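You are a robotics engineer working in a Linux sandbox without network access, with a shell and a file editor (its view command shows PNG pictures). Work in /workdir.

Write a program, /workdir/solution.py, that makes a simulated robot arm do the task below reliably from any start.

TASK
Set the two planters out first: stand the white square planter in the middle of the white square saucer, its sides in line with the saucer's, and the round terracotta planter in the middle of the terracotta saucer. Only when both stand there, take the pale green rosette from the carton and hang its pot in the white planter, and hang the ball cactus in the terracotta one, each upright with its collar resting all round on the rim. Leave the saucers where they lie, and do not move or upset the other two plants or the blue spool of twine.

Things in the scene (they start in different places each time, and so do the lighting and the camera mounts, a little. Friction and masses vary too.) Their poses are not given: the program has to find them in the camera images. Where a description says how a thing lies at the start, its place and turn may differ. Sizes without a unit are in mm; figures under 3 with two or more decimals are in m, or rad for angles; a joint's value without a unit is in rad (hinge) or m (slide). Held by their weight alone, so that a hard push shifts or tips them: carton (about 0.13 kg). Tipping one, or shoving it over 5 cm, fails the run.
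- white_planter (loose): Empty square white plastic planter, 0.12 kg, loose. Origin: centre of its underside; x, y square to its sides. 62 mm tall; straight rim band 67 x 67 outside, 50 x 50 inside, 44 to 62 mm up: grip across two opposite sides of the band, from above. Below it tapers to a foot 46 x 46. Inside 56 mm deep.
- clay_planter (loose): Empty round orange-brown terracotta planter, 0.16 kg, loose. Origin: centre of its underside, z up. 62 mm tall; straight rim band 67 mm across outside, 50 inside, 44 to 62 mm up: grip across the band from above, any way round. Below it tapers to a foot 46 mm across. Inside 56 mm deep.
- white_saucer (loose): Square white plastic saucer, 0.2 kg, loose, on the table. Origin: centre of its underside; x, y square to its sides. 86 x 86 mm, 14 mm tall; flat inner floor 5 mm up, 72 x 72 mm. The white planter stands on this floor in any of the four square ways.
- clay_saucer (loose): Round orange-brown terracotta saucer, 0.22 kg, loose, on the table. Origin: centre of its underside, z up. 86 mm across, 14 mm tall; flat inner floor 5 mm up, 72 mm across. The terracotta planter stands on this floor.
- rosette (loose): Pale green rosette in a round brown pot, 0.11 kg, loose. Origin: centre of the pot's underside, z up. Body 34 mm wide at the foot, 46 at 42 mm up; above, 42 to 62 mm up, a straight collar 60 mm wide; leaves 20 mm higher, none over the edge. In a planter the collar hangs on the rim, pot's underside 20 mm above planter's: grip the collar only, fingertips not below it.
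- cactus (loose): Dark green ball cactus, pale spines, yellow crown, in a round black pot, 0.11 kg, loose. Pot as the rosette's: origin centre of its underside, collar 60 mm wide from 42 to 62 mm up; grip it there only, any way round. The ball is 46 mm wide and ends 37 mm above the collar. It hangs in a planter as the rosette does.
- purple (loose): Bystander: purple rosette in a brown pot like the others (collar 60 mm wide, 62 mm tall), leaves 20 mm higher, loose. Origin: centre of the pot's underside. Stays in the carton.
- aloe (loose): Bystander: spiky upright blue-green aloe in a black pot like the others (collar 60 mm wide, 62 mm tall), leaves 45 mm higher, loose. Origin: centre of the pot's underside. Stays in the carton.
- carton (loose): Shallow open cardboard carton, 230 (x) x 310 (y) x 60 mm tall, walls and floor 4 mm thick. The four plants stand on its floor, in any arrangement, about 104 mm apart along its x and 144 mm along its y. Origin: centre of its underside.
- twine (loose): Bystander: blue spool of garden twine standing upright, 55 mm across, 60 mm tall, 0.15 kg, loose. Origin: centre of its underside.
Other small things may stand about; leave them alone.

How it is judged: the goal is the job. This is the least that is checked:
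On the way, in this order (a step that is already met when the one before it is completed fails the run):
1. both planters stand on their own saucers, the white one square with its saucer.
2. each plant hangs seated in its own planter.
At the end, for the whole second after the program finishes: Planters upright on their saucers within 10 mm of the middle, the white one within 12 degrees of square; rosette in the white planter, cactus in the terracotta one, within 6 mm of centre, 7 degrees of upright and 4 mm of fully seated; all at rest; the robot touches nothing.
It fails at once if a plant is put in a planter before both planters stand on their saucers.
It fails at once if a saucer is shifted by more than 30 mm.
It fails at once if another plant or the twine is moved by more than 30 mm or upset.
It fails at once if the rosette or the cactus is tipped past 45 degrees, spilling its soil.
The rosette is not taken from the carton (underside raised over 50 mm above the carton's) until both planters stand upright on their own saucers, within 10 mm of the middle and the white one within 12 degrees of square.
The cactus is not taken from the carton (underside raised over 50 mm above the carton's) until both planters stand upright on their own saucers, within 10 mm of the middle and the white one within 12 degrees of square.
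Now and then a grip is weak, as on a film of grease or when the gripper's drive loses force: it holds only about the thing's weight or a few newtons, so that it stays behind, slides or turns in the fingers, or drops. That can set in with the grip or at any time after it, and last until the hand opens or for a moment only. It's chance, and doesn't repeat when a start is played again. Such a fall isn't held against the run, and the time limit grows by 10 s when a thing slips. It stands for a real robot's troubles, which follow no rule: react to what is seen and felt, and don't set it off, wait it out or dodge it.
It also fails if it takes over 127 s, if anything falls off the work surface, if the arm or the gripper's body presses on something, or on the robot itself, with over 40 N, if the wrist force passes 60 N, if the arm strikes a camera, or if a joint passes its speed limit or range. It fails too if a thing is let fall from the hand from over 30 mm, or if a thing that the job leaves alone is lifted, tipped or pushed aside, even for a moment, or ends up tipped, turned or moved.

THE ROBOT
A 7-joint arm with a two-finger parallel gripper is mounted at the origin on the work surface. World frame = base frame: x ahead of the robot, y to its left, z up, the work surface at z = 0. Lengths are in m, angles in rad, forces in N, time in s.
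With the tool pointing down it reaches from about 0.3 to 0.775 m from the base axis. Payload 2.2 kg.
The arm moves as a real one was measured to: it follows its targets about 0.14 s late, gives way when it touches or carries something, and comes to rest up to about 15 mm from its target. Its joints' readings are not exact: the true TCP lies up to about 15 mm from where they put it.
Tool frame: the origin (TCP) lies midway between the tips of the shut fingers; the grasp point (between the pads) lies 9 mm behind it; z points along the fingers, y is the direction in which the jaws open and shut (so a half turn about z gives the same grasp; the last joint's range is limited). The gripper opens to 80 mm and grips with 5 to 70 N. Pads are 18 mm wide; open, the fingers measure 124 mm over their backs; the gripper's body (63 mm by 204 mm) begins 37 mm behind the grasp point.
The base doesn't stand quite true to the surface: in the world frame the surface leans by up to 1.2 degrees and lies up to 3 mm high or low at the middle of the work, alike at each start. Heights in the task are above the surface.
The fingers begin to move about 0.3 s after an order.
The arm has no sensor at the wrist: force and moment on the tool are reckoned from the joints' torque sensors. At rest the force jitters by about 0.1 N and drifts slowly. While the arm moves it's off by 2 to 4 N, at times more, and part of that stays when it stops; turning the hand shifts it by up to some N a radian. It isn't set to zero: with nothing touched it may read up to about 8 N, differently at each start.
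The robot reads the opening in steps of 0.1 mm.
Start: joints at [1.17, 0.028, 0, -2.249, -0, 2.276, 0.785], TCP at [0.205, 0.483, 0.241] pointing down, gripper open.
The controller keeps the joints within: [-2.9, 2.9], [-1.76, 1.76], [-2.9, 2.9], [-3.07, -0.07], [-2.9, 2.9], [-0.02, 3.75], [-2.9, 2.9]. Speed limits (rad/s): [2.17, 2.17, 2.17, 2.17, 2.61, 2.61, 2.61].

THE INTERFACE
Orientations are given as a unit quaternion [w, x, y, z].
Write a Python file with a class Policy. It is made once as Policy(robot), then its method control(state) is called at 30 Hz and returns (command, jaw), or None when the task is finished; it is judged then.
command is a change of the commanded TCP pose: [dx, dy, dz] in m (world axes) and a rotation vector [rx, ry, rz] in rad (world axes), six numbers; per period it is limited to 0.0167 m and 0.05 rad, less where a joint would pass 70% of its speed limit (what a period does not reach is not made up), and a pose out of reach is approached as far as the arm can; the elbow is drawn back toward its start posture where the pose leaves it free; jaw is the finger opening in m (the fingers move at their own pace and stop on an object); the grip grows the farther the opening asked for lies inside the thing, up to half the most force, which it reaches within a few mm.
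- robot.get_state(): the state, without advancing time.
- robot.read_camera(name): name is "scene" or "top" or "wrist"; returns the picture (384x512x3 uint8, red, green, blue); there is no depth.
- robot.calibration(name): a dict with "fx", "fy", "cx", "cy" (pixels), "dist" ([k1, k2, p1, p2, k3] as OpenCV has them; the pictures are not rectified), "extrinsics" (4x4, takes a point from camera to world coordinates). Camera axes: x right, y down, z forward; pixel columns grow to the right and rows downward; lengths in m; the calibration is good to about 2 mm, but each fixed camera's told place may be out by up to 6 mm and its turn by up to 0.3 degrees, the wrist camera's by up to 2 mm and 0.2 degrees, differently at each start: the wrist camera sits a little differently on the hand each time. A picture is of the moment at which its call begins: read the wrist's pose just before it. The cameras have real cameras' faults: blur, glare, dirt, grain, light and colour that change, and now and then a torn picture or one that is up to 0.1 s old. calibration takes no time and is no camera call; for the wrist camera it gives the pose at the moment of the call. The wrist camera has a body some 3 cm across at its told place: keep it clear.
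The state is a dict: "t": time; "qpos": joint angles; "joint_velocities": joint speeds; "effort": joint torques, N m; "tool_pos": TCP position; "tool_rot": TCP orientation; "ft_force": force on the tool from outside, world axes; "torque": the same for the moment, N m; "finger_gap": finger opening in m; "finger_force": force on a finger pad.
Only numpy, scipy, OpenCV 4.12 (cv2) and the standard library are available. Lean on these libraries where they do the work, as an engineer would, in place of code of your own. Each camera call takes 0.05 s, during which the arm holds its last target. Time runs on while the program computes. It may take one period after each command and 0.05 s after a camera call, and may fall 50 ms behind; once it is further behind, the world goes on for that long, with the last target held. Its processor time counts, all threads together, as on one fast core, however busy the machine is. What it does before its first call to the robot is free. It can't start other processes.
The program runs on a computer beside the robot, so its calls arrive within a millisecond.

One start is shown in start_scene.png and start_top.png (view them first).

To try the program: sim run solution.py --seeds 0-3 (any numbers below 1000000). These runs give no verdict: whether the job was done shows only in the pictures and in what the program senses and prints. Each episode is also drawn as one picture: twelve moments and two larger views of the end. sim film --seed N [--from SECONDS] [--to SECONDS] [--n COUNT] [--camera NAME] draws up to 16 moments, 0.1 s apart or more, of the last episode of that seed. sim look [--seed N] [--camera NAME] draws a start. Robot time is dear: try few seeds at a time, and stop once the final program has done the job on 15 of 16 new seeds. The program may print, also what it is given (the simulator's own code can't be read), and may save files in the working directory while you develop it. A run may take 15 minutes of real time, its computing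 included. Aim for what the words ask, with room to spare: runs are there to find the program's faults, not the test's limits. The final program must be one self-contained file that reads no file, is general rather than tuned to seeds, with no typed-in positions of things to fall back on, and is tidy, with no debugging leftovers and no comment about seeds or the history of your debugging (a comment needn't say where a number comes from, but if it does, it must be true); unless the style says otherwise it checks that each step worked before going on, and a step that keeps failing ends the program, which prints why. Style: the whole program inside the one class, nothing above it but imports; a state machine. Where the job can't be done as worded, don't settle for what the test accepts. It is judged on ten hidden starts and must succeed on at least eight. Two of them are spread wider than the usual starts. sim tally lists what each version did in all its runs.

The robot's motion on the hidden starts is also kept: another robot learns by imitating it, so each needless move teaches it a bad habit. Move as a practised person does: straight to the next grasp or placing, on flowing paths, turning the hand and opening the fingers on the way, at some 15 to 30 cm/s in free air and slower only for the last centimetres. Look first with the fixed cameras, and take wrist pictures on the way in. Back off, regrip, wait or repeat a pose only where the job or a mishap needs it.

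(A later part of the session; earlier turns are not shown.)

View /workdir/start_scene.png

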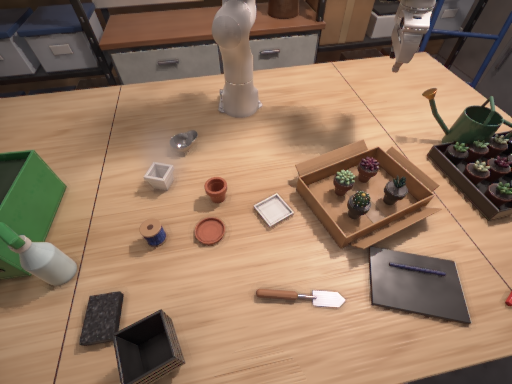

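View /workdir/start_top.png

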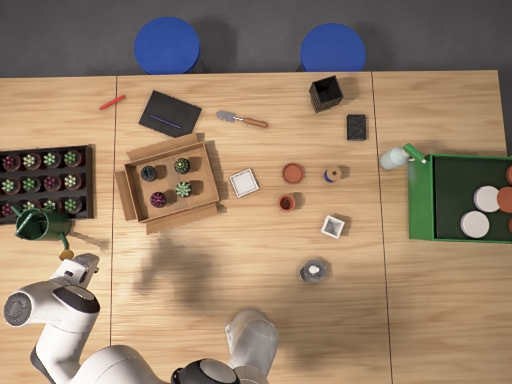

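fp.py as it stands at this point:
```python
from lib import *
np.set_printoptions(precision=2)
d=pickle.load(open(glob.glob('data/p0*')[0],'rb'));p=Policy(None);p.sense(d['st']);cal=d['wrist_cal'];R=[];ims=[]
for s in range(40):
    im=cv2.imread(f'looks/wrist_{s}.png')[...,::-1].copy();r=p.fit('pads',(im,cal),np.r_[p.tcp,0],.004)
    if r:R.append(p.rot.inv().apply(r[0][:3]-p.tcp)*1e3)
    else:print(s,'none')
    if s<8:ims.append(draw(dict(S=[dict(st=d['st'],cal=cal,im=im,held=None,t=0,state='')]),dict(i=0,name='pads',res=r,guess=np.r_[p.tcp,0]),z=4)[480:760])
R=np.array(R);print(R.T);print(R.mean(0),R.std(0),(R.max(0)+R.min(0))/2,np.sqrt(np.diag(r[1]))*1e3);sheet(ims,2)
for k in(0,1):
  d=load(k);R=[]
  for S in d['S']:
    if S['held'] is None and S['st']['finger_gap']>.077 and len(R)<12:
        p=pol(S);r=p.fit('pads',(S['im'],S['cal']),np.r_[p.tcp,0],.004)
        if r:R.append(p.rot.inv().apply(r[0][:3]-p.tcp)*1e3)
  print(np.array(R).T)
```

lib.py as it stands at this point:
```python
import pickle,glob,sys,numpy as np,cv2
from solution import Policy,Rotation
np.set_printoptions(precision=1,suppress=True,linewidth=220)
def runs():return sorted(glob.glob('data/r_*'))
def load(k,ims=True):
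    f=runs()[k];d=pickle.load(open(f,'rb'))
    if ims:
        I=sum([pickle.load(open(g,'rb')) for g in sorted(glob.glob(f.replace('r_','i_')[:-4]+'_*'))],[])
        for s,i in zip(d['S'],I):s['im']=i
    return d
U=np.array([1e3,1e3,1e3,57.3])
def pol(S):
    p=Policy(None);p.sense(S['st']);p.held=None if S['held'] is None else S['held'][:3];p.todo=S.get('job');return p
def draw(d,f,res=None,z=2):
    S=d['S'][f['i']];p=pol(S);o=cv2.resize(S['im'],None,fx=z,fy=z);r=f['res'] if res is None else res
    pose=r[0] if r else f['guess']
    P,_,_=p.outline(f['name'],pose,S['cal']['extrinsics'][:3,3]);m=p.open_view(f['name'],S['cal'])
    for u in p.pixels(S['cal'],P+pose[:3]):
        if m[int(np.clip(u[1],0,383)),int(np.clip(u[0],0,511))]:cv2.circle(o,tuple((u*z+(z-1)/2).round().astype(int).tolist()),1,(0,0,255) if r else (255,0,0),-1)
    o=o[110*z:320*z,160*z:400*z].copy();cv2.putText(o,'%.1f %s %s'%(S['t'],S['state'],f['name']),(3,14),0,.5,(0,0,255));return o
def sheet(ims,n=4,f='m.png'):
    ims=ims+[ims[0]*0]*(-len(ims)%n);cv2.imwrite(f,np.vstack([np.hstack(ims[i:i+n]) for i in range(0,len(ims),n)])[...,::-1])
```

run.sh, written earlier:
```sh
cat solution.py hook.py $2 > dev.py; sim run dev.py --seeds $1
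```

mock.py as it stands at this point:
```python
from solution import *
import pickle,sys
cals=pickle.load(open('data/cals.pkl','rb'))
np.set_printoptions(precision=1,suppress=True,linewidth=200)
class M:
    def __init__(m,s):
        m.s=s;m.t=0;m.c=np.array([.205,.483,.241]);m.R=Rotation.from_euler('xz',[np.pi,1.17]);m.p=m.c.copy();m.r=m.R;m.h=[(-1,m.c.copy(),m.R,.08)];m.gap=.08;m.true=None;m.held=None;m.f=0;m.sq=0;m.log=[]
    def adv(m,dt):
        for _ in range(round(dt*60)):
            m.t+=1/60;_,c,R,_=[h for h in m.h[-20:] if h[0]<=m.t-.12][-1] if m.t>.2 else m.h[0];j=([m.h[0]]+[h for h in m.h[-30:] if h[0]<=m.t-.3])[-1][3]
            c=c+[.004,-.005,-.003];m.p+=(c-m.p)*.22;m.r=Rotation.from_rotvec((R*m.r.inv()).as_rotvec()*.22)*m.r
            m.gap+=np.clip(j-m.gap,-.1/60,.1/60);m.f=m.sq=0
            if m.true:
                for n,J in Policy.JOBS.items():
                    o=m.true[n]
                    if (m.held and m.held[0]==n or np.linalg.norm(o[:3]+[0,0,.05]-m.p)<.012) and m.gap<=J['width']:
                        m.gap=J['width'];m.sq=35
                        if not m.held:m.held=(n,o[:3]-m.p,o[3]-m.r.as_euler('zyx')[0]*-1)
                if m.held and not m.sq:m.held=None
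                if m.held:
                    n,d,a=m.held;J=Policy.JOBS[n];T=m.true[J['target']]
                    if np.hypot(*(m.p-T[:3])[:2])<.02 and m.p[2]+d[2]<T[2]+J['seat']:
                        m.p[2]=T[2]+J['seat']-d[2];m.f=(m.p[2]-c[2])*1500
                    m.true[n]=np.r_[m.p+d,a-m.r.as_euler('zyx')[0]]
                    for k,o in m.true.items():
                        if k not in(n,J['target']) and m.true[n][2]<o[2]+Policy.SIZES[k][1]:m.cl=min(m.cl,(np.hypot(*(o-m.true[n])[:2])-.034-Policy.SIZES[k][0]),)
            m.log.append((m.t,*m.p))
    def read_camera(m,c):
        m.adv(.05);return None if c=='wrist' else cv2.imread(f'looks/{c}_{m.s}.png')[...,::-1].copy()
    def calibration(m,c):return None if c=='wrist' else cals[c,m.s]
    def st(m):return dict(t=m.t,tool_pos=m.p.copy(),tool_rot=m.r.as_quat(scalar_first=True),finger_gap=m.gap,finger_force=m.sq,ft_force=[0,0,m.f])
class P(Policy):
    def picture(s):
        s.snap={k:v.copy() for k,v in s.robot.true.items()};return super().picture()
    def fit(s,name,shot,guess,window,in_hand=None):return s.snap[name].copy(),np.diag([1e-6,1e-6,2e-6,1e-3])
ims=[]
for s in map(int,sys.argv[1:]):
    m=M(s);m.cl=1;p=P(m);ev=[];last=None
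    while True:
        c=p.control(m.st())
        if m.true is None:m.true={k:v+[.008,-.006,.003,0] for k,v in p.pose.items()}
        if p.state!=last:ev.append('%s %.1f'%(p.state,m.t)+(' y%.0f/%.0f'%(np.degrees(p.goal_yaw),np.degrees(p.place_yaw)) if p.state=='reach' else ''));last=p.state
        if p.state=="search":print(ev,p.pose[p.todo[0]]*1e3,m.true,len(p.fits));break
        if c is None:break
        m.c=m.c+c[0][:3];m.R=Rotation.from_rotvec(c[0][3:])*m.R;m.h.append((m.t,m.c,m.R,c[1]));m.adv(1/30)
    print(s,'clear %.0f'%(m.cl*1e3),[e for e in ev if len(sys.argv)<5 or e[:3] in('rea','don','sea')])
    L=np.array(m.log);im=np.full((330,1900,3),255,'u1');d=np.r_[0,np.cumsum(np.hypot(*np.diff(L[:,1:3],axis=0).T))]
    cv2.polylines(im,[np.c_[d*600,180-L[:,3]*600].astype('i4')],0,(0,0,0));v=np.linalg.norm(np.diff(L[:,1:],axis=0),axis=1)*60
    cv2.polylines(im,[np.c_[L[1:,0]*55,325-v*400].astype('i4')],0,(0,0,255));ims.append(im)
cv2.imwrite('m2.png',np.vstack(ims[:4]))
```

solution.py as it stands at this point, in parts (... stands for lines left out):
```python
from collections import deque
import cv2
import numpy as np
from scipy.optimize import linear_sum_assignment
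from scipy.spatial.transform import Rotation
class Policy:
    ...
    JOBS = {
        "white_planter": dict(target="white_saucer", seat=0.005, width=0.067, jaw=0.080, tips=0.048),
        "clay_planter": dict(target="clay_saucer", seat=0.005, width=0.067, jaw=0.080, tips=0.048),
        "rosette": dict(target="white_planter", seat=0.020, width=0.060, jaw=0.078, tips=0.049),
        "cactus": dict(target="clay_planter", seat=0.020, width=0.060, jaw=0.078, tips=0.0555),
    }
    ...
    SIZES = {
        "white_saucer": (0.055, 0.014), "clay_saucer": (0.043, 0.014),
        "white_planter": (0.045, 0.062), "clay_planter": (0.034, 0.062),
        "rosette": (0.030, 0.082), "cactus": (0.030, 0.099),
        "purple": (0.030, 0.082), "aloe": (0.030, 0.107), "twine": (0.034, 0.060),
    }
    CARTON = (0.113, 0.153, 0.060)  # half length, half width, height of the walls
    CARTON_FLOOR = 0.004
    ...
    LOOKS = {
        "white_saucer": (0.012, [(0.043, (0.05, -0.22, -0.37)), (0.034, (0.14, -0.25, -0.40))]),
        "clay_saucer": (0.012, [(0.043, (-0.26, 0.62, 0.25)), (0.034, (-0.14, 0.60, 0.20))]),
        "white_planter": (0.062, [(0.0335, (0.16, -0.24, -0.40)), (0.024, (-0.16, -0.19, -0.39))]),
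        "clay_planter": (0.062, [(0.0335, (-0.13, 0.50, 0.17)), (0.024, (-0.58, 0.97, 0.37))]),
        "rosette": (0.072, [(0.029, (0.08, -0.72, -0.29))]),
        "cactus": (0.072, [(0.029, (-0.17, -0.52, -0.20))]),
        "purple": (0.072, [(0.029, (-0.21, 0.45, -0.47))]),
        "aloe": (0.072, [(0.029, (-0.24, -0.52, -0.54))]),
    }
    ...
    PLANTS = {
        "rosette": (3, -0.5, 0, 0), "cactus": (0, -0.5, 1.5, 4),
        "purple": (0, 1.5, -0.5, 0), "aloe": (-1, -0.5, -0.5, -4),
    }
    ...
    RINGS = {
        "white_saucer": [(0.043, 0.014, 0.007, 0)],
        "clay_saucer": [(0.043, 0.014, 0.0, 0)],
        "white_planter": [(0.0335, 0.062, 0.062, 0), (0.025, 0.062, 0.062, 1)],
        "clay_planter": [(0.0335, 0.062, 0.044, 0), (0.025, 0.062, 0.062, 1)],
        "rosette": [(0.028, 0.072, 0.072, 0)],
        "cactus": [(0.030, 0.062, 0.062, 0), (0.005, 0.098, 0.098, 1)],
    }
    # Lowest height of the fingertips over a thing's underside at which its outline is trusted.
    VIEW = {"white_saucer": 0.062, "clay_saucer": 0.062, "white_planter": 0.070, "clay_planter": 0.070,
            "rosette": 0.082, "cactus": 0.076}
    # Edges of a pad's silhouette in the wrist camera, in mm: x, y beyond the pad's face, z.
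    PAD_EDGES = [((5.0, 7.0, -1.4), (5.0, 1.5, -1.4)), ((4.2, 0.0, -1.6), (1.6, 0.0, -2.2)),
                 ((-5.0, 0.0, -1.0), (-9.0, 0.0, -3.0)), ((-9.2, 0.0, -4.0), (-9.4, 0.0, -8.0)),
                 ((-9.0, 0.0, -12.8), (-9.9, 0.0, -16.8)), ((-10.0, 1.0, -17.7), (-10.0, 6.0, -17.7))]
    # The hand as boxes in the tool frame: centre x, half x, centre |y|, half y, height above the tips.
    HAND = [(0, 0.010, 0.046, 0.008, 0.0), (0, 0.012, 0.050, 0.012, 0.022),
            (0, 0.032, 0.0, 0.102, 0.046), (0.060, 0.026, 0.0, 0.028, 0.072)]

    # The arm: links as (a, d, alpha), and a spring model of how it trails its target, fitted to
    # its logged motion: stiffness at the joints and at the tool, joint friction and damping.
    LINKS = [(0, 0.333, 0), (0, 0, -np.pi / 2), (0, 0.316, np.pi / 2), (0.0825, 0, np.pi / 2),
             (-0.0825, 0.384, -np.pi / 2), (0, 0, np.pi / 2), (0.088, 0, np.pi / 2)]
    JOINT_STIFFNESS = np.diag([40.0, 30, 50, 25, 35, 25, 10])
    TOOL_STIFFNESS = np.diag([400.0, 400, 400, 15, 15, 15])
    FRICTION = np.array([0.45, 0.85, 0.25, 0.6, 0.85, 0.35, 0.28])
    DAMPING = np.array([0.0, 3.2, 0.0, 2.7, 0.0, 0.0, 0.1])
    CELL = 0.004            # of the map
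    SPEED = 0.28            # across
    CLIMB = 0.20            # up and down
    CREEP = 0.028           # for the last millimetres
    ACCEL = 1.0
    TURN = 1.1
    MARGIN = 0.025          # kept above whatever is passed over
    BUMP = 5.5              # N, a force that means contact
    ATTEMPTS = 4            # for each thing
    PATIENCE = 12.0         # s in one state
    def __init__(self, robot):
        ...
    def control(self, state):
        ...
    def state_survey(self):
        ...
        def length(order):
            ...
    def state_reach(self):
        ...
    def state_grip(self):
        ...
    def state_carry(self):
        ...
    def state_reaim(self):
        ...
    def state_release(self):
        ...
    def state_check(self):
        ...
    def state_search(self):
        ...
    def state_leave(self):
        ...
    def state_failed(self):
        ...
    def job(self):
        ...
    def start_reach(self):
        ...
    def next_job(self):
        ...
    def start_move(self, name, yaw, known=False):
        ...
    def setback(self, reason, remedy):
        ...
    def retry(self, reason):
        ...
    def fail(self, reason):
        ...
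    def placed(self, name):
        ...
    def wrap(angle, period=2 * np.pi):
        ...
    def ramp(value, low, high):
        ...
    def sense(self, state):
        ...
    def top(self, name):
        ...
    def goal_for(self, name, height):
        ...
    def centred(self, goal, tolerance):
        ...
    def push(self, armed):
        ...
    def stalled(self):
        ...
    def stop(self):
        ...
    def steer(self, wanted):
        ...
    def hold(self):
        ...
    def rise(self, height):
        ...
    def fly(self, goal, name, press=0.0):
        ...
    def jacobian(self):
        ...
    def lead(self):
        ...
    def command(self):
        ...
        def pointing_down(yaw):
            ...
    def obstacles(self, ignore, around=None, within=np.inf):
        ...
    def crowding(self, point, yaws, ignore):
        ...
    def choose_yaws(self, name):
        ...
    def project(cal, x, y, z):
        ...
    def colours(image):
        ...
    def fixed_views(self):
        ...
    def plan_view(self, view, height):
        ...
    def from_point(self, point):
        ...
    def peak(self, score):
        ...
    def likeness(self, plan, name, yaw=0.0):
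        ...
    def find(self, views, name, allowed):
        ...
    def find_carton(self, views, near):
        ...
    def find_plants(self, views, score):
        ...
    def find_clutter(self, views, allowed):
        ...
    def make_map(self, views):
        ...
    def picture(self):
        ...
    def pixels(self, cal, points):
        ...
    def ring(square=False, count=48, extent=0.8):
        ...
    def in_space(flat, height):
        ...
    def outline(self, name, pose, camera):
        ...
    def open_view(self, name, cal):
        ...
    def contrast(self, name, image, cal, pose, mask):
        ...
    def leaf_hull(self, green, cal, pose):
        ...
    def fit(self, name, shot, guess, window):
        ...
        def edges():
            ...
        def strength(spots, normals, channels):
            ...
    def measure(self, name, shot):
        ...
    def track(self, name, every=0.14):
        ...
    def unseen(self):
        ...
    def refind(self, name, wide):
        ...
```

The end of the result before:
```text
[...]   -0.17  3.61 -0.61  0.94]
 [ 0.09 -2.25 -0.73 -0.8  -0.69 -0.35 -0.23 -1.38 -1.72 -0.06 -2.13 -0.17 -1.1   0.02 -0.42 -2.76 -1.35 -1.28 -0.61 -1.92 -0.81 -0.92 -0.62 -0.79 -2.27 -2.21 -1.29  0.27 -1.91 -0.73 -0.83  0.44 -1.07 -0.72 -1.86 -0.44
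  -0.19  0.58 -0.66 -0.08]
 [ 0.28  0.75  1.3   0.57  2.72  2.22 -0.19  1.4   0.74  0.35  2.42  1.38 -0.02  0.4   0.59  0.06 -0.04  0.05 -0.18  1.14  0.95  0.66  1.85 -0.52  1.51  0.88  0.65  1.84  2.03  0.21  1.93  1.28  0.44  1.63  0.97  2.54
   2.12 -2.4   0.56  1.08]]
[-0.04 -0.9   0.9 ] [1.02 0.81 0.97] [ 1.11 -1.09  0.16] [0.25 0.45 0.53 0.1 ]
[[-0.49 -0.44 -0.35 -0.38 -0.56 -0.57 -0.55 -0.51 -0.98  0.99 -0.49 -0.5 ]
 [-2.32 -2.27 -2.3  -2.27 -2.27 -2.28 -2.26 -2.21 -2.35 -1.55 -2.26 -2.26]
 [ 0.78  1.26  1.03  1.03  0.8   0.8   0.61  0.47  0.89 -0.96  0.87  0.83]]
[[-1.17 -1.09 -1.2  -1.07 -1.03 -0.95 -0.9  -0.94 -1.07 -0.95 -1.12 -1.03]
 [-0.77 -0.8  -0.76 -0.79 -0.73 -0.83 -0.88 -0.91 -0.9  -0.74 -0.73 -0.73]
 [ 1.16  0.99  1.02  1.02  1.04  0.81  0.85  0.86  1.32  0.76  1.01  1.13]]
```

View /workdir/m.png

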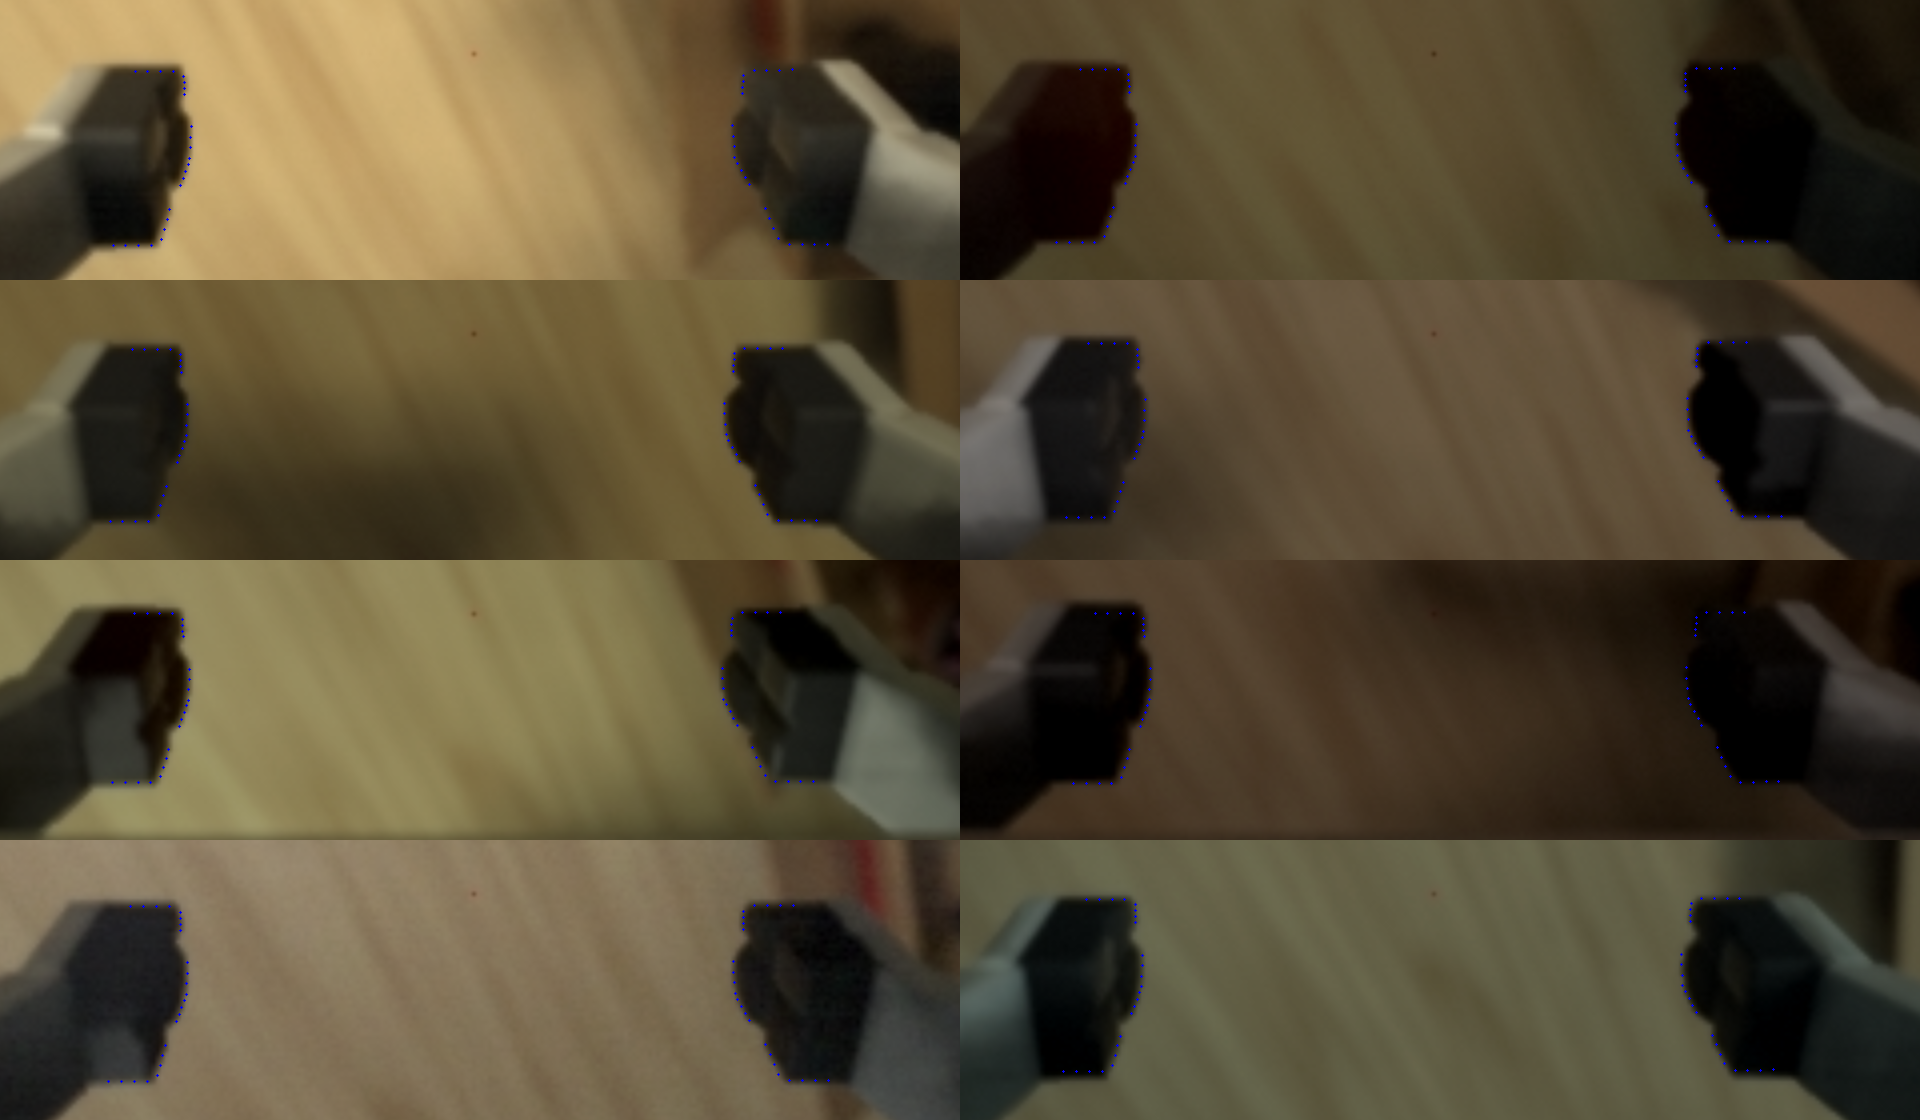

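```bash
cd /workdir; python3 - <<'E'
s=open('solution.py').read()
i=s.index("    PAD_EDGES");j=s.index("    # The hand as boxes")
s=s[:i]+'''    PAD_EDGES = [((6.4, 7.0, -0.7), (6.4, 1.5, -0.7)), ((5.0, 0.0, -0.9), (2.0, 0.0, -1.5)),
                 ((-4.6, 0.0, -0.3), (-8.6, 0.0, -2.3)), ((-8.8, 0.0, -3.3), (-9.0, 0.0, -7.3)),
                 ((-8.6, 0.0, -12.1), (-9.5, 0.0, -16.1)), ((-9.6, 1.0, -17.0), (-9.6, 6.0, -17.0))]
'''+s[j:]
open('solution.py','w').write(s)
m=open('mock.py').read()
m=m.replace("return super().picture()","s.last_picture=s.now;s.robot.adv(.05);return None").replace("ft_force=[0,0,m.f]","ft_force=[0,0,m.f],qpos=[np.arctan2(m.p[1],m.p[0]),.3,0,-2.2,0,2.5,.7]").replace("class P(Policy):","class P(Policy):\n    def lead(s):return np.r_[s.vel[:3]*.04,0,0,0]")
open('mock.py','w').write(m)
E
python3 fp.py | grep -A0 '^\[-\?[ 0-9]' | head -3; python3 mock.py 0 1 2 3 4 5
cat > touch.py <<'E'
Policy.JOBS=dict(Policy.JOBS,cactus=dict(Policy.JOBS['cactus'],tips=0.0495))
E
cat > summ.py <<'E'
from lib import *
for k in map(int,sys.argv[1:]):
    d=load(k,False);L=d['L'];print('== run',k,runs()[k][-12:],'T %.1f'%L[-1]['st']['t'],'mount',np.median(d['me'],0)*1e3,len(d['me']))
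    for a,b in zip(L,L[1:]):
        if a['state']==b['state']:continue
        n=a['job'][0];J=Policy.JOBS[n];st=b['st'];p=pol(dict(st=st,held=None));P=a['pose']
        if a['state']=='grip':print('  %.1f'%st['t'],n[:7],'grip: obj in tool',p.rot.inv().apply(P[n][:3]-p.tcp)*1e3,'gap %.1f'%(p.gap*1e3),'z %.1f'%(P[n][2]*1e3),b['state'] if b['state']!='carry' else '',end=' | ')
        elif a['state']=='carry':print('%.1f'%st['t'],b['state'],(np.r_[b['pose'][n]-P[J['target']]]*U-[0,0,J['seat']*1e3,0])[:3],end=' | ')
        elif a['state']=='check':o=(b['pose'][n]-P[J['target']])*U-[0,0,J['seat']*1e3,0];o[3]=(o[3]+45)%90-45 if n[0]=='w' else 0;print('%.1f'%st['t'],'seen',o,b['state'])
        elif b['state'] not in('grip','check','done'):print('  %.1f'%st['t'],a['state'],'->',b['state'])
    F=[f for f in d['F'] if f['name']!='pads'];print('  fits',len(F),'none',[(f['name'][:7],round(d['S'][f['i']]['t'],1)) for f in F if not f['res']])
E
bash run.sh 2-4 touch.py; python3 summ.py -3 -2 -1
```

```text
[-0.72 -0.94  0.17] [0.86 0.77 0.85] [-0.44 -1.17  0.29] [0.25 0.43 0.52 0.1 ]
seed 2: ran (25.72 s, 0.45 s of it while the program computed)
  peaks (forces smoothed over 0.04 s; joint_speed as a share of its limit): {'wrist_N': 9.24, 'joint_speed': 0.47}
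  printed:
    11.8 s: the clay_planter slipped out of the fingers
    16.5 s: cannot see the clay_planter from above
    20.1 s: no firm grip on the clay_planter
    23.9 s: cannot see the clay_planter from above
    Gave up: cannot see the clay_planter from above, after 4 attempts
    log 1799221317909105041
seed 3: ran (35.5 s, 0.42 s of it while the program computed)
  peaks (forces smoothed over 0.04 s; joint_speed as a share of its limit): {'wrist_N': 10.38, 'joint_speed': 0.62}
  printed:
    log 1799221317495452247
seed 4: ran (38.38 s, 0.38 s of it while the program computed)
  peaks (forces smoothed over 0.04 s; joint_speed as a share of its limit): {'wrist_N': 8.07, 'joint_speed': 0.49}
  printed:
    log 1799221317798745989
seed 2 drawn, picture: /workdir/pics/film_9_2.png
seed 3 drawn, picture: /workdir/pics/film_9_3.png
seed 4 drawn, picture: /workdir/pics/film_9_4.png
3 run
== run -3 95452247.pkl T 34.1 mount [-0.4 -0.7 -0.4] 12
  4.5 clay_pl grip: obj in tool [-2.2  0.9 47.6] gap 66.9 z -2.4  | 7.5 release [ 0.6 -0.5 -5.9] | 8.6 seen [ 1.5 -0.5 -6.1  0. ] reach
  11.2 white_p grip: obj in tool [-1.3  2.3 48.8] gap 66.7 z -1.8  | 15.0 release [ 1.8 -0.3 -1.1] | 16.1 seen [ 2.7 -1.7 -2.1 -0.1] reach
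  18.9 rosette grip: obj in tool [-0.8  0.3 50. ] gap 59.4 z 4.9  | 22.3 release [ 0.6  0.9 -1.9] | 23.4 seen [ 0.9  1.2 -2.4  0. ] reach
  27.7 cactus grip: obj in tool [ 0.8 -2.6 52.1] gap 59.5 z 3.1  | 32.7 release [ 1.7 -0.6 -2.6] | 33.8 seen [ 1.3 -0.2 -1.1  0. ] leave
Traceback (most recent call last):
  File "/workdir/mock.py", line 41, in <module>
    c=p.control(m.st())
  File "/workdir/solution.py", line 127, in control
    following = getattr(self, "state_" + self.state)()
  File "/workdir/solution.py", line 150, in state_survey
    self.picture()
    ~~~~~~~~~~~~^^
  File "/workdir/mock.py", line 35, in picture
    s.snap={k:v.copy() for k,v in s.robot.true.items()};s.last_picture=s.now;s.robot.adv(.05);return None
                                  ^^^^^^^^^^^^^^^^^^
AttributeError: 'NoneType' object has no attribute 'items'
Traceback (most recent call last):
  File "/workdir/summ.py", line 6, in <module>
    n=a['job'][0];J=Policy.JOBS[n];st=b['st'];p=pol(dict(st=st,held=None));P=a['pose']
      ~~~~~~~~^^^
IndexError: list index out of range
```

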